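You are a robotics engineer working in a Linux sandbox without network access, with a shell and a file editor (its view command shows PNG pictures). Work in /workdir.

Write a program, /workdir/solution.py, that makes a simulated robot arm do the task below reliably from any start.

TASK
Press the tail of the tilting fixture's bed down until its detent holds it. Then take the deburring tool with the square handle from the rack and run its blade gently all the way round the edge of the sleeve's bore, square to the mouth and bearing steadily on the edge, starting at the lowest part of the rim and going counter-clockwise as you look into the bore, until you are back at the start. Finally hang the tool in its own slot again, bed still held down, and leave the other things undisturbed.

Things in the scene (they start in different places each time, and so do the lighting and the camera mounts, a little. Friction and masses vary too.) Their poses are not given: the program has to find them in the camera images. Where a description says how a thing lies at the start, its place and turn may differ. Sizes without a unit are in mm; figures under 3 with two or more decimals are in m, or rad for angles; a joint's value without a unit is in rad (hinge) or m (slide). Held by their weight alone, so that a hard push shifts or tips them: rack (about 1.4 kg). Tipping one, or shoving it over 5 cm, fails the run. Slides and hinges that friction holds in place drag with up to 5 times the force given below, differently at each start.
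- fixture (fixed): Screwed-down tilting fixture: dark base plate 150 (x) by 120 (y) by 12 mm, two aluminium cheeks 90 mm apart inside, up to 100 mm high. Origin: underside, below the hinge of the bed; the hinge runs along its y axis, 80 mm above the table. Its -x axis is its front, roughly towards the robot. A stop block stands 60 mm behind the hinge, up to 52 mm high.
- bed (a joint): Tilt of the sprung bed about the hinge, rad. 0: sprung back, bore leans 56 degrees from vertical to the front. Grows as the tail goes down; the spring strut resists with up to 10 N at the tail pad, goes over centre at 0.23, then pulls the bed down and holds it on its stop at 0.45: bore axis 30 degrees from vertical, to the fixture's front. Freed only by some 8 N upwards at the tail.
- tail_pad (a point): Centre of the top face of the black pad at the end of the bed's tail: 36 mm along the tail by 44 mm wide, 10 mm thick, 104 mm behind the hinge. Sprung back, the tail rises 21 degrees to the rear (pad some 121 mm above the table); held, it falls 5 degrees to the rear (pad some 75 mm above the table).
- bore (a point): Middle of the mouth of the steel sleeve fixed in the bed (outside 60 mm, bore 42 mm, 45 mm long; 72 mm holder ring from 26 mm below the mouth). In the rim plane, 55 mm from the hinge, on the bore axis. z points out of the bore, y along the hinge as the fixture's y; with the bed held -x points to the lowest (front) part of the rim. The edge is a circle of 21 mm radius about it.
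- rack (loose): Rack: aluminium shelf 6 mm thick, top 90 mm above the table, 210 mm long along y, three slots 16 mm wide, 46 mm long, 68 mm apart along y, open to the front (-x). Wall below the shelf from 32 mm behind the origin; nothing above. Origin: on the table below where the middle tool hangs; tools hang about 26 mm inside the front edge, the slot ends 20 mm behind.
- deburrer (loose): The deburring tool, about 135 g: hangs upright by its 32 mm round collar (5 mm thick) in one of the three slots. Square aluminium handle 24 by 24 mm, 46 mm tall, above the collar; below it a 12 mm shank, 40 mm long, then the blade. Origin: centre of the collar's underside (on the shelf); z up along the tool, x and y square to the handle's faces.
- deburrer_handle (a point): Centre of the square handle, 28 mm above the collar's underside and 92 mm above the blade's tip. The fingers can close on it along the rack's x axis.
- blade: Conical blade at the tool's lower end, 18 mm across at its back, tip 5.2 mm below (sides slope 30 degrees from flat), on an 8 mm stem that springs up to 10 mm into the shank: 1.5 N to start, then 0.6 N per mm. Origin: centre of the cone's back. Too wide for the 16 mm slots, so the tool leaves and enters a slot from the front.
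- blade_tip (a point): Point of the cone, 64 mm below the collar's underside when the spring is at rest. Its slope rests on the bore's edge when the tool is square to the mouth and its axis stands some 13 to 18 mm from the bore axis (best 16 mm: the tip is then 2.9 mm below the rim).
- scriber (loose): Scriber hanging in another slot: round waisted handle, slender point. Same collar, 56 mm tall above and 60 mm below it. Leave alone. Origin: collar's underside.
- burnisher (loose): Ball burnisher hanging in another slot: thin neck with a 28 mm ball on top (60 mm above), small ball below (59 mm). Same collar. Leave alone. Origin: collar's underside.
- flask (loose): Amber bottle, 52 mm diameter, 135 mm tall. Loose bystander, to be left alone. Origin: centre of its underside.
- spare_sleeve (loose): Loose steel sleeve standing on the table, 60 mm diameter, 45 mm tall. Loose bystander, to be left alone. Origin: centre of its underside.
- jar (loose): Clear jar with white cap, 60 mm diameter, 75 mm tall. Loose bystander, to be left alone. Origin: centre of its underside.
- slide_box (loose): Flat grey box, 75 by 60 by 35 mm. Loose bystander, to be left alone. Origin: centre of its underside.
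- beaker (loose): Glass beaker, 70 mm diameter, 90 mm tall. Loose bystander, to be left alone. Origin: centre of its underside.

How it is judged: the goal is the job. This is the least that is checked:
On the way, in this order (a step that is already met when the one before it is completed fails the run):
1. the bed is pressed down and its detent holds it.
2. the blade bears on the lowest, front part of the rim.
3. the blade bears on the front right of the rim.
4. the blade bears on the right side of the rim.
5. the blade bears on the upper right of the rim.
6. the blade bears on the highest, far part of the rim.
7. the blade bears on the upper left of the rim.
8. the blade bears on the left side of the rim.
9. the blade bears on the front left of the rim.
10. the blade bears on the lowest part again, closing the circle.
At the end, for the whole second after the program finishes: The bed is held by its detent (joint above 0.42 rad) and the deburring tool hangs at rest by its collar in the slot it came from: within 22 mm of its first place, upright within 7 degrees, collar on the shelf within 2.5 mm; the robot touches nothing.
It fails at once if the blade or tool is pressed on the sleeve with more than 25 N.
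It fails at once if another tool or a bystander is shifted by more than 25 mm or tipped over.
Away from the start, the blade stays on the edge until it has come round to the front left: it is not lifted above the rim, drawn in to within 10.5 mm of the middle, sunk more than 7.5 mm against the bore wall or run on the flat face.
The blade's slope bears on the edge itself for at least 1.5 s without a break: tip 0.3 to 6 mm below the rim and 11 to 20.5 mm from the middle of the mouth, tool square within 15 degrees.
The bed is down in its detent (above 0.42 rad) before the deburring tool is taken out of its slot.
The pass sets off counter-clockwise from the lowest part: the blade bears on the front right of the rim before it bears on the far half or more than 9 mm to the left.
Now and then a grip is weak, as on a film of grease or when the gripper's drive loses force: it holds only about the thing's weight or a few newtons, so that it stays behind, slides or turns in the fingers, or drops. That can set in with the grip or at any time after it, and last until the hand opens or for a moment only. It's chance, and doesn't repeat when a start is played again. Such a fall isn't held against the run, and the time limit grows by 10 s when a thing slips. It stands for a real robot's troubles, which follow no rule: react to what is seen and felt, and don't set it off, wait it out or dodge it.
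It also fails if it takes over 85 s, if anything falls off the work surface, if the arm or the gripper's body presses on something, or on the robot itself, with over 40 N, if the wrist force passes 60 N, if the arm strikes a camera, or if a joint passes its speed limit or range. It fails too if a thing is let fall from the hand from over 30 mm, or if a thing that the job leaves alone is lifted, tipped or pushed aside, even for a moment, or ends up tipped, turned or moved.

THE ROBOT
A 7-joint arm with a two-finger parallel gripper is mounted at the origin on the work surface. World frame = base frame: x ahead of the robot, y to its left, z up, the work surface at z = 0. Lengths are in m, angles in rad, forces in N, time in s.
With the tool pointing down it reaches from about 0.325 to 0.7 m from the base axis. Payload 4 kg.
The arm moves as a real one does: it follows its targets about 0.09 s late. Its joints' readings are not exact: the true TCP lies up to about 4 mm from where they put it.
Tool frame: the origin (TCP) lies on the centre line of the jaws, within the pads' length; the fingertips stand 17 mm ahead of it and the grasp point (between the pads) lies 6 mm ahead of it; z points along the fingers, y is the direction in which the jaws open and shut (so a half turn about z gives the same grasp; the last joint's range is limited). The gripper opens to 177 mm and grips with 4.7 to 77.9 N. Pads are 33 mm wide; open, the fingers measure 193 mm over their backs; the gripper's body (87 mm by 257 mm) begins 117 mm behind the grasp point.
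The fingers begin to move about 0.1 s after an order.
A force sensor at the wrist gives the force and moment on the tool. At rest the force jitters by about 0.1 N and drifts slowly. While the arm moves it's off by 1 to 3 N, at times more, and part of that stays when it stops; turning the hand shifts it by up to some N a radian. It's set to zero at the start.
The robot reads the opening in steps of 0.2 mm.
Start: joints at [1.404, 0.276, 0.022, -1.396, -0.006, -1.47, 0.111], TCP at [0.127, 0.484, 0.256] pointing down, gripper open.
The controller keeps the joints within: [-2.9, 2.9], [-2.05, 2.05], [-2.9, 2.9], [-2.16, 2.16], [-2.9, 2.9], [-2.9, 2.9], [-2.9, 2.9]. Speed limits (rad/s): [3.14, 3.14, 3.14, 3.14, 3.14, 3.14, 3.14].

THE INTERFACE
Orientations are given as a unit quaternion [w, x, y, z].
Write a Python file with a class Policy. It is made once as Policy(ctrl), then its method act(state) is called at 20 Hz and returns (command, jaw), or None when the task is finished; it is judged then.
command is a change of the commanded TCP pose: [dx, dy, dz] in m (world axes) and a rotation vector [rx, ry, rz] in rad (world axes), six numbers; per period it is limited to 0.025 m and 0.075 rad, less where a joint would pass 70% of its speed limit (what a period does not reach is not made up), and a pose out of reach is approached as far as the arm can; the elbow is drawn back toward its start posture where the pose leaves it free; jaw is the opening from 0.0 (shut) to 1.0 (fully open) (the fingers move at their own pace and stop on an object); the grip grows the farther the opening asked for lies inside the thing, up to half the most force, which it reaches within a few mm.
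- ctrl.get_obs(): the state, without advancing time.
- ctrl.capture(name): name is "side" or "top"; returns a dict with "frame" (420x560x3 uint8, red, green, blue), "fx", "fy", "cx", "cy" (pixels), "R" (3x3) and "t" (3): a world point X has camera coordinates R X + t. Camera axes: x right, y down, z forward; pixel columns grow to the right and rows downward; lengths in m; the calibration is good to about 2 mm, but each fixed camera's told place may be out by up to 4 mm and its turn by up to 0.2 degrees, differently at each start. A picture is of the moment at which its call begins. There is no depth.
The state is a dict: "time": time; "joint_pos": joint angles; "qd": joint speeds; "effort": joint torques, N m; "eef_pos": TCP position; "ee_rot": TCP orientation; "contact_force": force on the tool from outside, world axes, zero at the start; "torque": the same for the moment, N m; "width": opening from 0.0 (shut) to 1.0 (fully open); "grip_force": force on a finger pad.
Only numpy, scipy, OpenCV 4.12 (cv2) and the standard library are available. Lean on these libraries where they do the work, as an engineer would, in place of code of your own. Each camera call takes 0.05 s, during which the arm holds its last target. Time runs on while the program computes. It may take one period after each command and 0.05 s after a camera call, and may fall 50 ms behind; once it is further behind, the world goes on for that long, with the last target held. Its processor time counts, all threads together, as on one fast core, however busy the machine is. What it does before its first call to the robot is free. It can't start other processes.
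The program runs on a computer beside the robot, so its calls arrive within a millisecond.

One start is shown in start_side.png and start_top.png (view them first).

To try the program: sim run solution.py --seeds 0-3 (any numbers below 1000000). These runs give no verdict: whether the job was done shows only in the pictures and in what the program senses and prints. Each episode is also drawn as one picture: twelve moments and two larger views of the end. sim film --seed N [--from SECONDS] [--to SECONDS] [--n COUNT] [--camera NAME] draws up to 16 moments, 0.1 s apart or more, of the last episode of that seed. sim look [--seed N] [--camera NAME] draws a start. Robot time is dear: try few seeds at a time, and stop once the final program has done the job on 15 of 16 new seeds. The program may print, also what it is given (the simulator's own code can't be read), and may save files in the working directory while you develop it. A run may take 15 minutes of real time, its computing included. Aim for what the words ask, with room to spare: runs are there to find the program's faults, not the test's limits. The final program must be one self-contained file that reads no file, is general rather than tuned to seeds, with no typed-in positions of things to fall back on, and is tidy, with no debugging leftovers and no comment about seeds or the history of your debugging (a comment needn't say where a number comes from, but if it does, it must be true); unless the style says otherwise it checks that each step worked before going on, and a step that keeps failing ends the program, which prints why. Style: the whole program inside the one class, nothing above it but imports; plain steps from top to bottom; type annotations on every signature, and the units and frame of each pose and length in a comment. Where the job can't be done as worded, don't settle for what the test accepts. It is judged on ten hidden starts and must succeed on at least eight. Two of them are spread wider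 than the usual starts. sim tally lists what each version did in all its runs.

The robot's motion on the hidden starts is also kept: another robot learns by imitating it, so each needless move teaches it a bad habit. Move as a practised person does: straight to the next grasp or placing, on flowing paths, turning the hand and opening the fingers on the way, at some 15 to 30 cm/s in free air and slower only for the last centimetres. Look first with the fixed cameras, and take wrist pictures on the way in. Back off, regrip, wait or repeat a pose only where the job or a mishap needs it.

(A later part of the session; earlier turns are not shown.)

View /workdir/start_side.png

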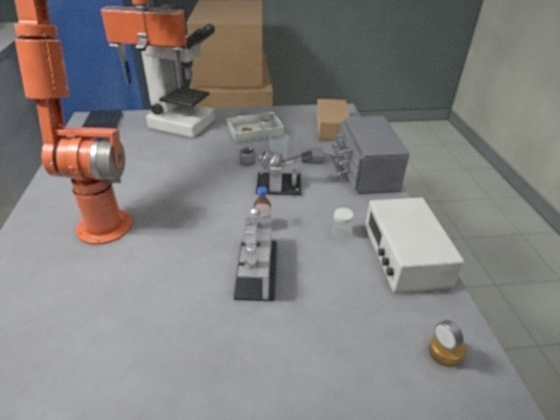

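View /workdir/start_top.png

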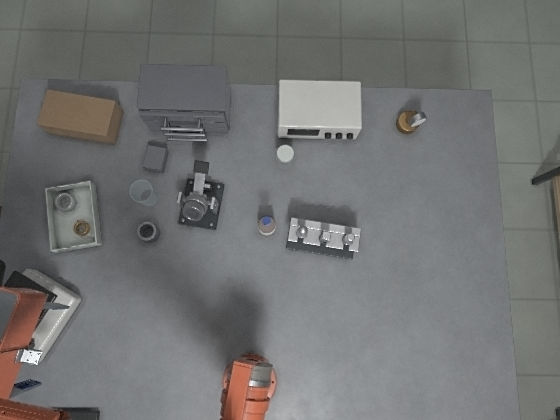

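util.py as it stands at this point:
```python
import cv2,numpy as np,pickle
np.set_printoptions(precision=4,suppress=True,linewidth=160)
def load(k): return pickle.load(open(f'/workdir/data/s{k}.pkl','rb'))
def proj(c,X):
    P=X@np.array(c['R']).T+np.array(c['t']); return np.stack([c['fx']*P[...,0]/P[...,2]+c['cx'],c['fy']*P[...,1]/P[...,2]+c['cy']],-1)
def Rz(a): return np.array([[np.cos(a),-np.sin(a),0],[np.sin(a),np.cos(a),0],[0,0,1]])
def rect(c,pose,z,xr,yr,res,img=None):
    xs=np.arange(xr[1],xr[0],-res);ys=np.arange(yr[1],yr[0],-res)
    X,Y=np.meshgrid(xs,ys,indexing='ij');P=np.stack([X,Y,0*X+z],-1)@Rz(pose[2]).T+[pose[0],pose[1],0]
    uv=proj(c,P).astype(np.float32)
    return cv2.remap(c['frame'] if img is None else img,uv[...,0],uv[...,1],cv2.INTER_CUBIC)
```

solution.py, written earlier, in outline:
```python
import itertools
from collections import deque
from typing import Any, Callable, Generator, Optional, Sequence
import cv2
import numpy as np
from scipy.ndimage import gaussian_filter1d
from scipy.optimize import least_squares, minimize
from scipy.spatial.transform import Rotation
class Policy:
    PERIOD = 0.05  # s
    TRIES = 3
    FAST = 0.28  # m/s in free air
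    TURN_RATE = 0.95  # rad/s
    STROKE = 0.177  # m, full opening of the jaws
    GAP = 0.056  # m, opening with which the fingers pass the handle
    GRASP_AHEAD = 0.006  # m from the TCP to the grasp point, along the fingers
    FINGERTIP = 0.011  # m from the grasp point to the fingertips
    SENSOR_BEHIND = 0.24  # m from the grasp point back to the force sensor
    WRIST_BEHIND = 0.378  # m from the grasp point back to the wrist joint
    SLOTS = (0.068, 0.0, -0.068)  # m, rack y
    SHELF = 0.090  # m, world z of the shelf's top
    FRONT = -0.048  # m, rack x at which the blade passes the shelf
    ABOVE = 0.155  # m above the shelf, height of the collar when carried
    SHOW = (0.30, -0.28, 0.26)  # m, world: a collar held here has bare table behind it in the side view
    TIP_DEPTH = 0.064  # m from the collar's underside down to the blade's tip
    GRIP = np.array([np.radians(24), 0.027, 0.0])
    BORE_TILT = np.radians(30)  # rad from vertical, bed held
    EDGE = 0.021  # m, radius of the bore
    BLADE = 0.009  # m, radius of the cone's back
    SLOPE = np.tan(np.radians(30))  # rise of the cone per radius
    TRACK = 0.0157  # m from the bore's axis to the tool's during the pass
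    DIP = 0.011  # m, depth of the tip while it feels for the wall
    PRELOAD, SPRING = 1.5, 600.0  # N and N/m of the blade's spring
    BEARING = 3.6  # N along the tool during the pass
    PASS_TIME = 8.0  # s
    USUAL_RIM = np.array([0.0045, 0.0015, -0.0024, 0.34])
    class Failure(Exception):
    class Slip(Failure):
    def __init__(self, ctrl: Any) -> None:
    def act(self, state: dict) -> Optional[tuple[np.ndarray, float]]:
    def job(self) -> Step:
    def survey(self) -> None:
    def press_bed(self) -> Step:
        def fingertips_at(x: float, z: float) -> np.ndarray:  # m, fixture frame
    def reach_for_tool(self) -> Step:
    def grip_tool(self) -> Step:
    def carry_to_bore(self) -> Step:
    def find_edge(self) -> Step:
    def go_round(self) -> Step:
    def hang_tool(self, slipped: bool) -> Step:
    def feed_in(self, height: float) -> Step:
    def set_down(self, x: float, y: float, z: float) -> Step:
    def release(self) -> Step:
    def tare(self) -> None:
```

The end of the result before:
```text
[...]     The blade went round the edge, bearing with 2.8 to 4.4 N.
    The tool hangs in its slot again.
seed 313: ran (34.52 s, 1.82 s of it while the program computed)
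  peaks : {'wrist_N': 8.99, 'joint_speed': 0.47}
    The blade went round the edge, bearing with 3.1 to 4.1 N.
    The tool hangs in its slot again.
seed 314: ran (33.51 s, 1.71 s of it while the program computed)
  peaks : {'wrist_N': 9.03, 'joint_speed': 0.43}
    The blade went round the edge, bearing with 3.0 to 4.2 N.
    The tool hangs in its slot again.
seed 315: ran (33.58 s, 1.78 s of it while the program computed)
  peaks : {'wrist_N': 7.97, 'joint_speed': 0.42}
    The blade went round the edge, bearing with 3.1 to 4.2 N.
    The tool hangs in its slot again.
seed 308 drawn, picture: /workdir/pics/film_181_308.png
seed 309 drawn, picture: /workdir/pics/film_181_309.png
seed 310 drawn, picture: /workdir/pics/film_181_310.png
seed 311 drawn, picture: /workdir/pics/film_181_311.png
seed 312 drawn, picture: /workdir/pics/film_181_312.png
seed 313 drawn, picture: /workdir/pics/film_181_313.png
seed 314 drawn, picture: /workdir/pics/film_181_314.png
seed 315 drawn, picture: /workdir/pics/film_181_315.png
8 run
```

```bash
cd /workdir; python3 - <<'E'
import cv2,glob,numpy as np
F=sorted(glob.glob('pics/film_173_*')+glob.glob('pics/film_181_*'));I=[]
for f in F:
    im=cv2.imread(f);I.append(cv2.resize(im[790:1060,780:1040],(450,467),interpolation=cv2.INTER_CUBIC)[:440])
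cv2.imwrite('/tmp/a.png',np.vstack([np.hstack(I[i:i+4]) for i in range(0,16,4)]))
E
sim film --seed 311 --from 8 --to 33 --n 16; sim tally solution.py; grep -n "open(\|seed\|pickle" solution.py; wc -l solution.py
```

View /tmp/a.png

```text
picture: /workdir/pics/part_0_311.png
versions 1-5: 41 runs
version 6, dev.py: 8 runs, on seeds 6,11-17; peak wrist force 9 N, highest fall 0 mm, largest shift of a thing to be left alone 6 mm
version 7, dev.py: 4 runs, on seeds 13,18-20; peak wrist force 9 N, highest fall 0 mm, largest shift of a thing to be left alone 4 mm
version 8, dev.py: 4 runs, on seeds 18-21; peak wrist force 9 N, highest fall 0 mm, largest shift of a thing to be left alone 4 mm
version 9, dev.py: 4 runs, on seeds 22-25; peak wrist force 10 N, highest fall 0 mm, largest shift of a thing to be left alone 28 mm
version 10, dev.py: 2 runs, on seeds 14,24; peak wrist force 9 N, highest fall 0 mm, largest shift of a thing to be left alone 5 mm
version 11, dev.py: 12 runs, on seeds 100-111; peak wrist force 10 N, highest fall 0 mm, largest shift of a thing to be left alone 10 mm
version 12, dev.py: 8 runs, on seeds 100,103,112-117; peak wrist force 12 N, highest fall 0 mm, largest shift of a thing to be left alone 7 mm
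version 13, dev.py: 8 runs, on seeds 101,103,110,118-122; peak wrist force 10 N, highest fall 0 mm, largest shift of a thing to be left alone 7 mm
version 14, grab.py: 60 runs, on seeds 5000-5059; peak wrist force 0 N, highest fall 0 mm, largest shift of a thing to be left alone 0 mm
version 15, dev.py: 12 runs, on seeds 122,200-210; peak wrist force 10 N, highest fall 0 mm, largest shift of a thing to be left alone 6 mm
version 16, dev.py: 2 runs, on seeds 203,210; peak wrist force 9 N, highest fall 0 mm, largest shift of a thing to be left alone 6 mm
version 17, solution.py as it stands: 16 runs, on seeds 300-315; peak wrist force 10 N, highest fall 0 mm, largest shift of a thing to be left alone 10 mm
743 solution.py
```

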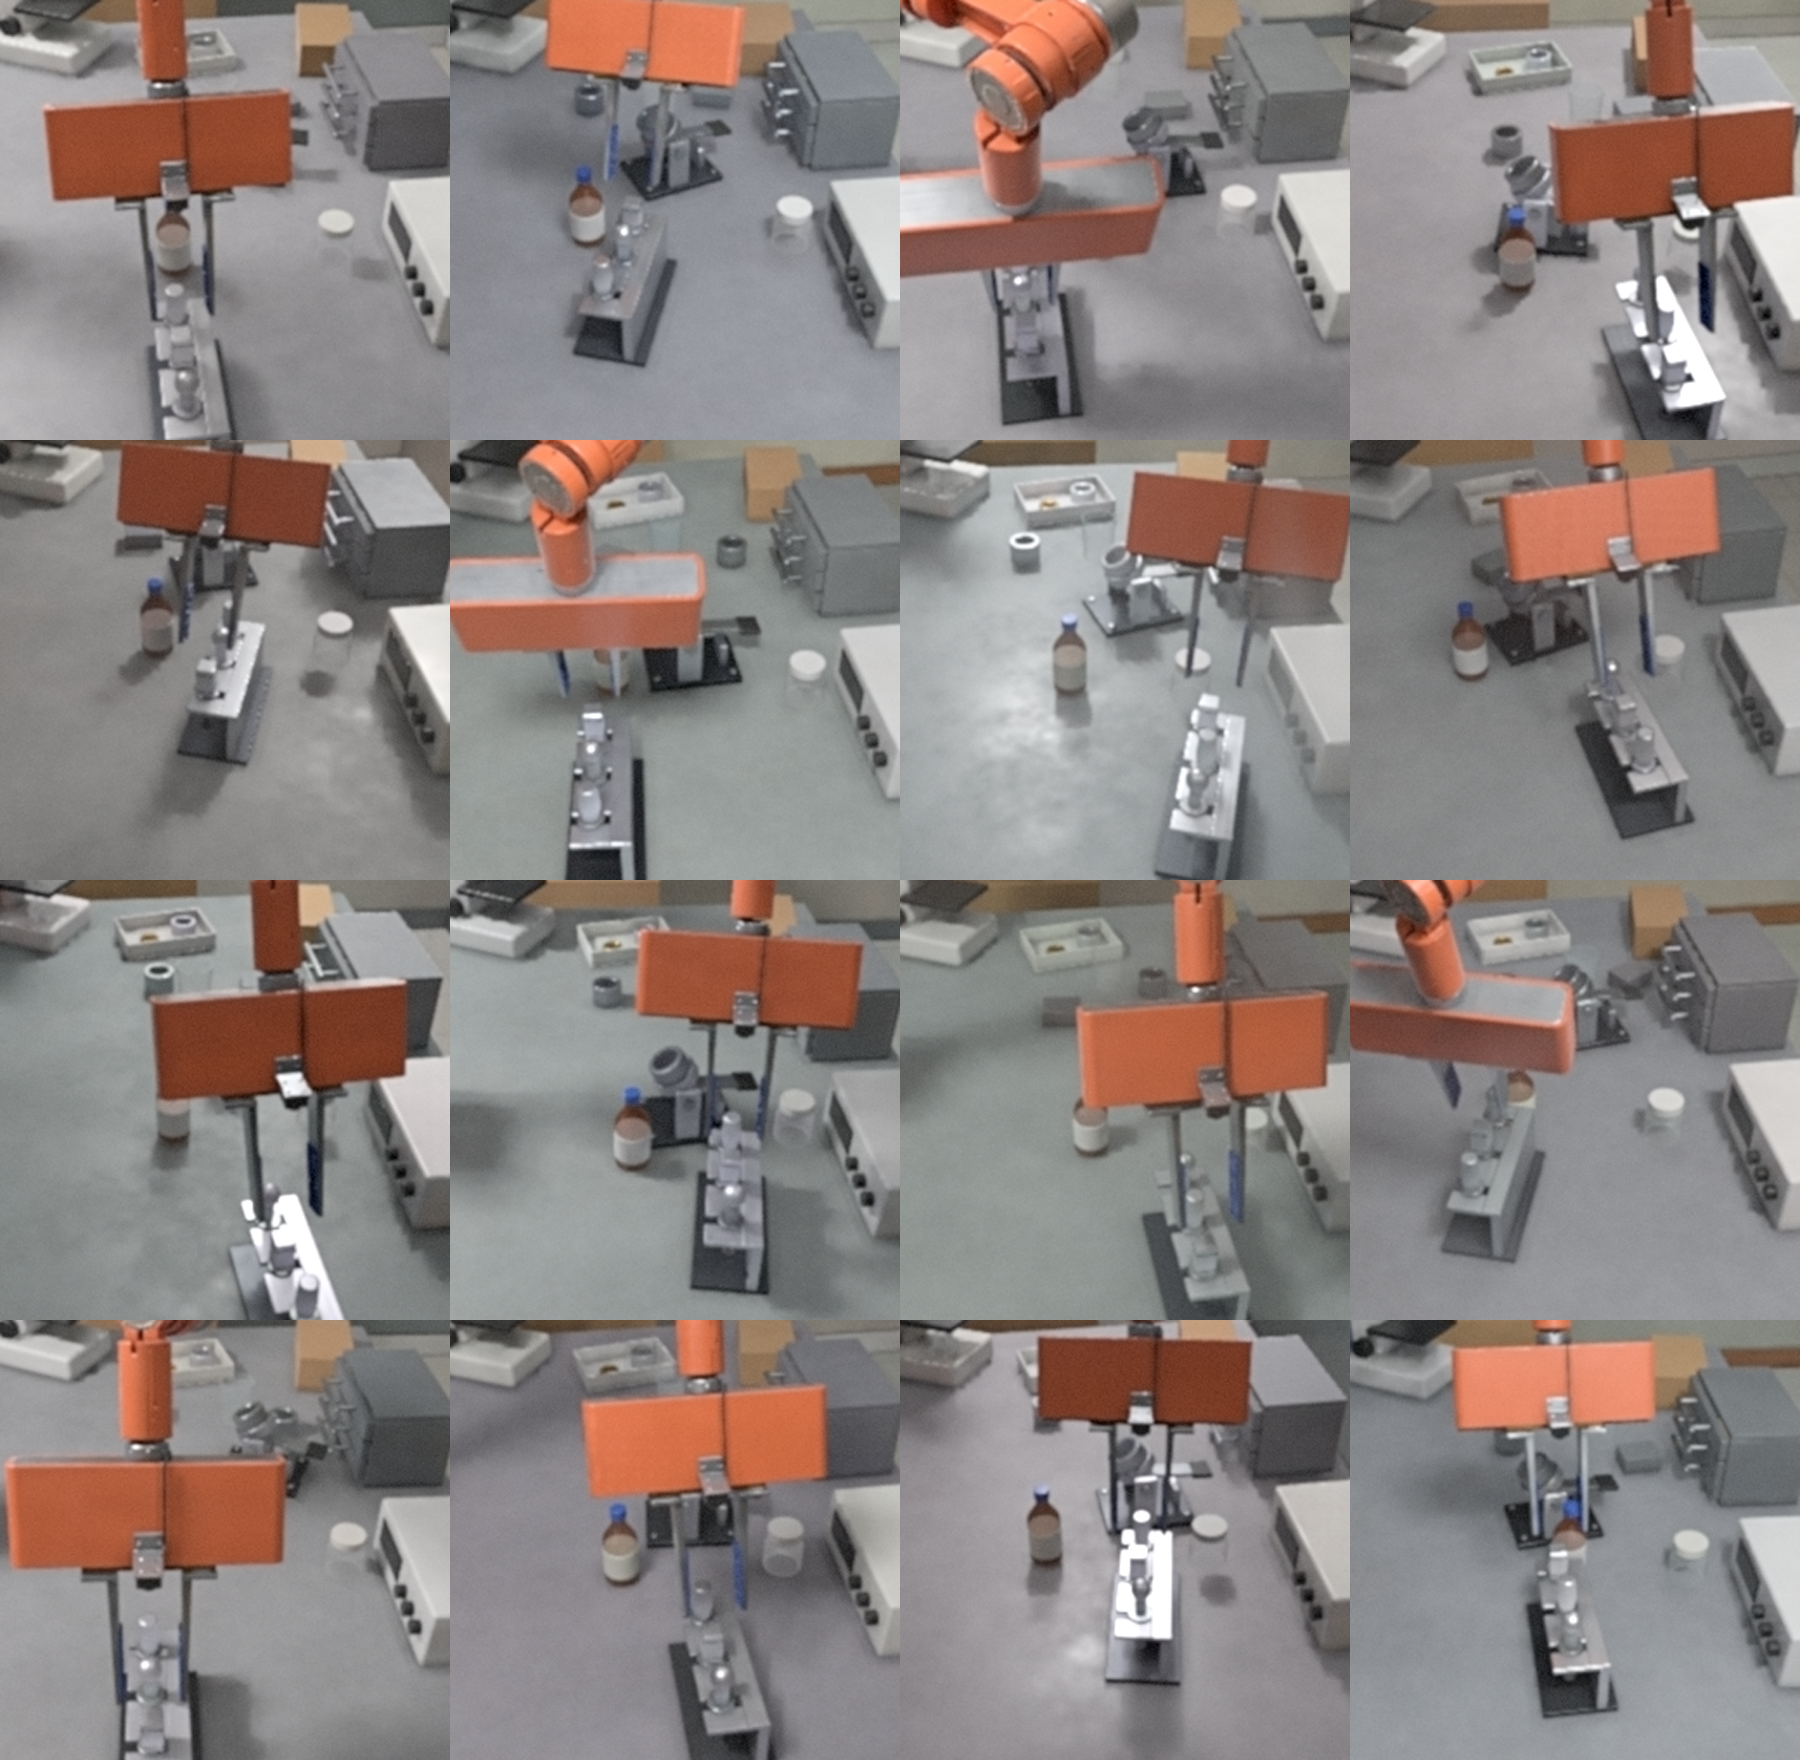

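```bash
cd /workdir; cat > shift.py <<'E'
from util import *
from solution import Policy
import glob,sys
class C:
    def __init__(s,p): s.p=p
    def capture(s,n): return s.p
def flow(a,b,u,v,h,w):
    u,v=int(round(u)),int(round(v));A=cv2.resize(a[v-h:v+h+1,u-w:u+w+1],None,fx=6,fy=6,interpolation=cv2.INTER_CUBIC);B=cv2.resize(b[v-h-3:v+h+4,u-w-8:u+w+9],None,fx=6,fy=6,interpolation=cv2.INTER_CUBIC)
    r=cv2.matchTemplate(B,A,cv2.TM_CCOEFF_NORMED);j,i=np.unravel_index(r.argmax(),r.shape);return (i-48)/6,(j-18)/6,r.max()
ims=[]
for f in sorted(glob.glob('logs/r*.pkl')):
    if not any(a<=f[6:12]<=b for a,b in(('218474','218480'),('218581','218663'),('219254','219332'))): continue
    log,pics,info=pickle.load(open(f,'rb'));p=Policy(C(pics[2][2]));a=p.look('side',1);p.ctrl=C(pics[-1][2]);b=p.look('side',1)
    q=Policy(None);q.ctrl=type('X',(),{'l':[x[2] for x in pics[:4]],'capture':lambda s,n:s.l.pop(0)})();o=q.identify_tool;R=[];q.identify_tool=lambda v:(R.append((o(v),v)),R[-1][0])[1];q.survey()
    (sy,hx),v=R[0];rk=v[1][1];T=p.frame(rk[0],rk[1],0,rk[2]);out=[]
    def mv(X,h,w):
        X=p.place(T,X);u,v=p.project(a,X);d=flow(a['detail'],b['detail'],u,v,h,w);return '%5.1f(%.1f)'%(d[0]*(X@a['R'].T+a['t'])[2]/a['fx']*1000,d[2])
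    s='deb '+mv([0,sy,.13],7,8)+' others '+' '.join(mv([0,y,.135],5,6) for y in p.SLOTS if y!=sy)+' rack '+mv([20e-3,-.105,.03],14,20)
    im=pics[2][2]['frame'].astype(int);m=(im[...,2]-im[...,0]>60);m[:130]=0;m[:,:200]=0;vv,uu=np.nonzero(m)
    if len(uu): d=flow(a['detail'],b['detail'],np.median(uu),np.median(vv)+16,16,9);s+=' flask px %.1f %.1f (%.1f)'%d
    print(f[6:15],s,'hang_x',round(hx*1000))
E
OMP_NUM_THREADS=1 python3 shift.py
```

```text
218474445 deb -14.9(0.4) others   0.4(0.4)  16.0(0.4) rack  16.6(0.7) hang_x 6
218474985 deb  -4.3(0.9) others   0.0(1.0)   0.7(1.0) rack   0.7(0.9) flask px 0.0 -0.2 (0.7) hang_x 0
218479387 deb  -2.8(0.8) others   1.9(0.7)   0.4(1.0) rack   0.0(1.0) flask px -0.2 0.2 (0.8) hang_x -2
218581973 deb  -5.0(0.7) others   0.4(0.9)   0.0(1.0) rack   0.0(1.0) flask px -0.2 0.0 (0.9) hang_x -2
218583566 deb  -0.4(1.0) others   0.0(1.0)   0.0(1.0) rack   0.0(1.0) flask px 0.2 0.0 (1.0) hang_x 2
218583797 deb   2.7(1.0) others   0.0(1.0)   0.0(1.0) rack   0.0(1.0) flask px 0.0 0.0 (0.9) hang_x 6
218585017 deb  -4.3(0.7) others   0.4(0.9)   0.3(1.0) rack   0.0(0.9) flask px 0.0 0.0 (1.0) hang_x 6
218618726 deb   0.7(1.0) others   0.4(0.8)   0.4(0.9) rack   1.1(0.9) flask px 0.0 0.0 (1.0) hang_x 2
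218619587 deb  -5.5(0.9) others   0.0(0.9)   0.4(1.0) rack   0.0(1.0) flask px -1.7 -1.0 (0.4) hang_x 4
218620217 deb  -3.6(0.7) others   8.2(0.6)  -0.4(1.0) rack   0.0(1.0) flask px -2.0 3.0 (0.3) hang_x -2
218622688 deb  -1.6(1.0) others   0.0(0.9)  -0.4(0.9) rack   0.4(0.9) hang_x 6
218654468 deb  -3.0(0.9) others   0.0(0.9)   0.4(1.0) rack   0.8(1.0) flask px 0.0 0.0 (1.0) hang_x 6
218655843 deb  16.5(0.3) others   3.3(0.5)   0.0(1.0) rack   0.0(1.0) flask px 0.0 0.0 (1.0) hang_x 0
218656436 deb  -9.8(0.9) others   0.0(1.0)   0.0(1.0) rack   0.0(1.0) flask px -0.3 0.2 (0.8) hang_x 2
218662269 deb  -0.4(0.9) others   2.4(0.9)   0.0(1.0) rack   0.0(1.0) flask px 0.0 0.0 (1.0) hang_x -2
219254701 deb  -4.4(0.8) others  -1.6(0.7)   0.3(1.0) rack   0.7(1.0) flask px 0.0 0.0 (1.0) hang_x -2
219255479 deb  -4.5(0.9) others  -0.7(0.9)   0.0(0.9) rack   0.0(0.9) flask px 0.0 0.0 (1.0) hang_x -2
219256614 deb  -5.2(0.6) others   0.0(1.0)   0.7(1.0) rack   0.7(0.9) flask px -0.2 0.0 (0.9) hang_x -2
219259952 deb  -3.1(0.9) others  -0.4(0.8)   0.0(0.8) rack   0.0(0.9) flask px 0.0 0.0 (0.9) hang_x 6
219289936 deb  -2.8(0.7) others   0.0(0.9)   0.0(1.0) rack   0.0(0.9) flask px 0.0 0.0 (1.0) hang_x 2
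219291906 deb  -0.4(0.9) others   0.0(1.0)   0.0(1.0) rack   0.0(1.0) flask px -0.2 0.0 (0.9) hang_x 4
219292374 deb  -4.5(0.8) others  -0.4(1.0)  -0.4(1.0) rack   0.4(0.9) flask px -8.0 0.5 (0.2) hang_x 6
219298708 deb  -3.3(0.4) others  15.2(0.5)   0.8(0.8) rack   0.0(1.0) flask px 0.0 0.2 (0.9) hang_x 4
219321008 deb   0.4(0.8) others   0.0(1.0)   0.0(1.0) rack   0.0(1.0) flask px -0.2 0.0 (0.9) hang_x -2
219324094 deb  -5.3(0.8) others   0.0(1.0)   0.0(1.0) rack   0.0(1.0) flask px 0.0 0.0 (1.0) hang_x 4
219326157 deb  -2.0(0.5) others   0.0(1.0)   0.0(1.0) rack   0.0(1.0) flask px 0.0 0.0 (1.0) hang_x -2
219331362 deb   2.3(0.4) others   0.7(0.9)   0.0(1.0) rack   0.0(1.0) flask px -1.2 3.0 (0.2) hang_x 2
```

```bash
cd /workdir; python3 - <<'E'
from util import *
import subprocess,glob,re
log,pics,info=pickle.load(open('logs/r218474445.pkl','rb'))
print([(round(l['time'],1),round(((l['eef_pos']-info['slot'][:3,3])@info['slot'][:3,:3])[0]*1000,1)) for l in log if l['tag']=='feed_in'][::10])
I=[]
for s in range(300,316):
    o=subprocess.run(['sim','look','--seed',str(s),'--camera','side'],capture_output=True,text=True).stdout;a=cv2.imread(re.search(r'/\S+png',o)[0])
    b=cv2.imread(glob.glob(f'pics/film_1[78]?_{s}.png')[0])[675:,600:];a=cv2.resize(a,b.shape[1::-1],interpolation=cv2.INTER_CUBIC)
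    A,B=a.mean(2),b.mean(2);B*=np.median(A)/np.median(B)
    I.append(cv2.resize(np.clip(np.dstack([B,B,A])*1.2,0,255).astype(np.uint8)[160:380,190:410],(440,440),interpolation=cv2.INTER_CUBIC))
cv2.imwrite('/tmp/a.png',np.vstack([np.hstack(I[i:i+4]) for i in range(0,16,4)]))
E
```

View /tmp/a.png

```text
[(21.7, np.float64(-43.7)), (22.2, np.float64(-30.0)), (22.7, np.float64(-25.8)), (23.2, np.float64(-25.9)), (23.7, np.float64(-24.9)), (24.2, np.float64(-24.9)), (24.7, np.float64(-24.8)), (32.5, np.float64(-43.0)), (33.0, np.float64(-30.5)), (33.5, np.float64(-20.5)), (34.0, np.float64(-18.1)), (34.5, np.float64(-17.4)), (35.0, np.float64(-15.1)), (35.5, np.float64(-14.1)), (43.1, np.float64(-42.8)), (43.6, np.float64(-30.0)), (44.1, np.float64(-12.4)), (44.6, np.float64(-8.6)), (45.1, np.float64(-5.6)), (45.6, np.float64(-4.4)), (46.1, np.float64(-3.6))]
```

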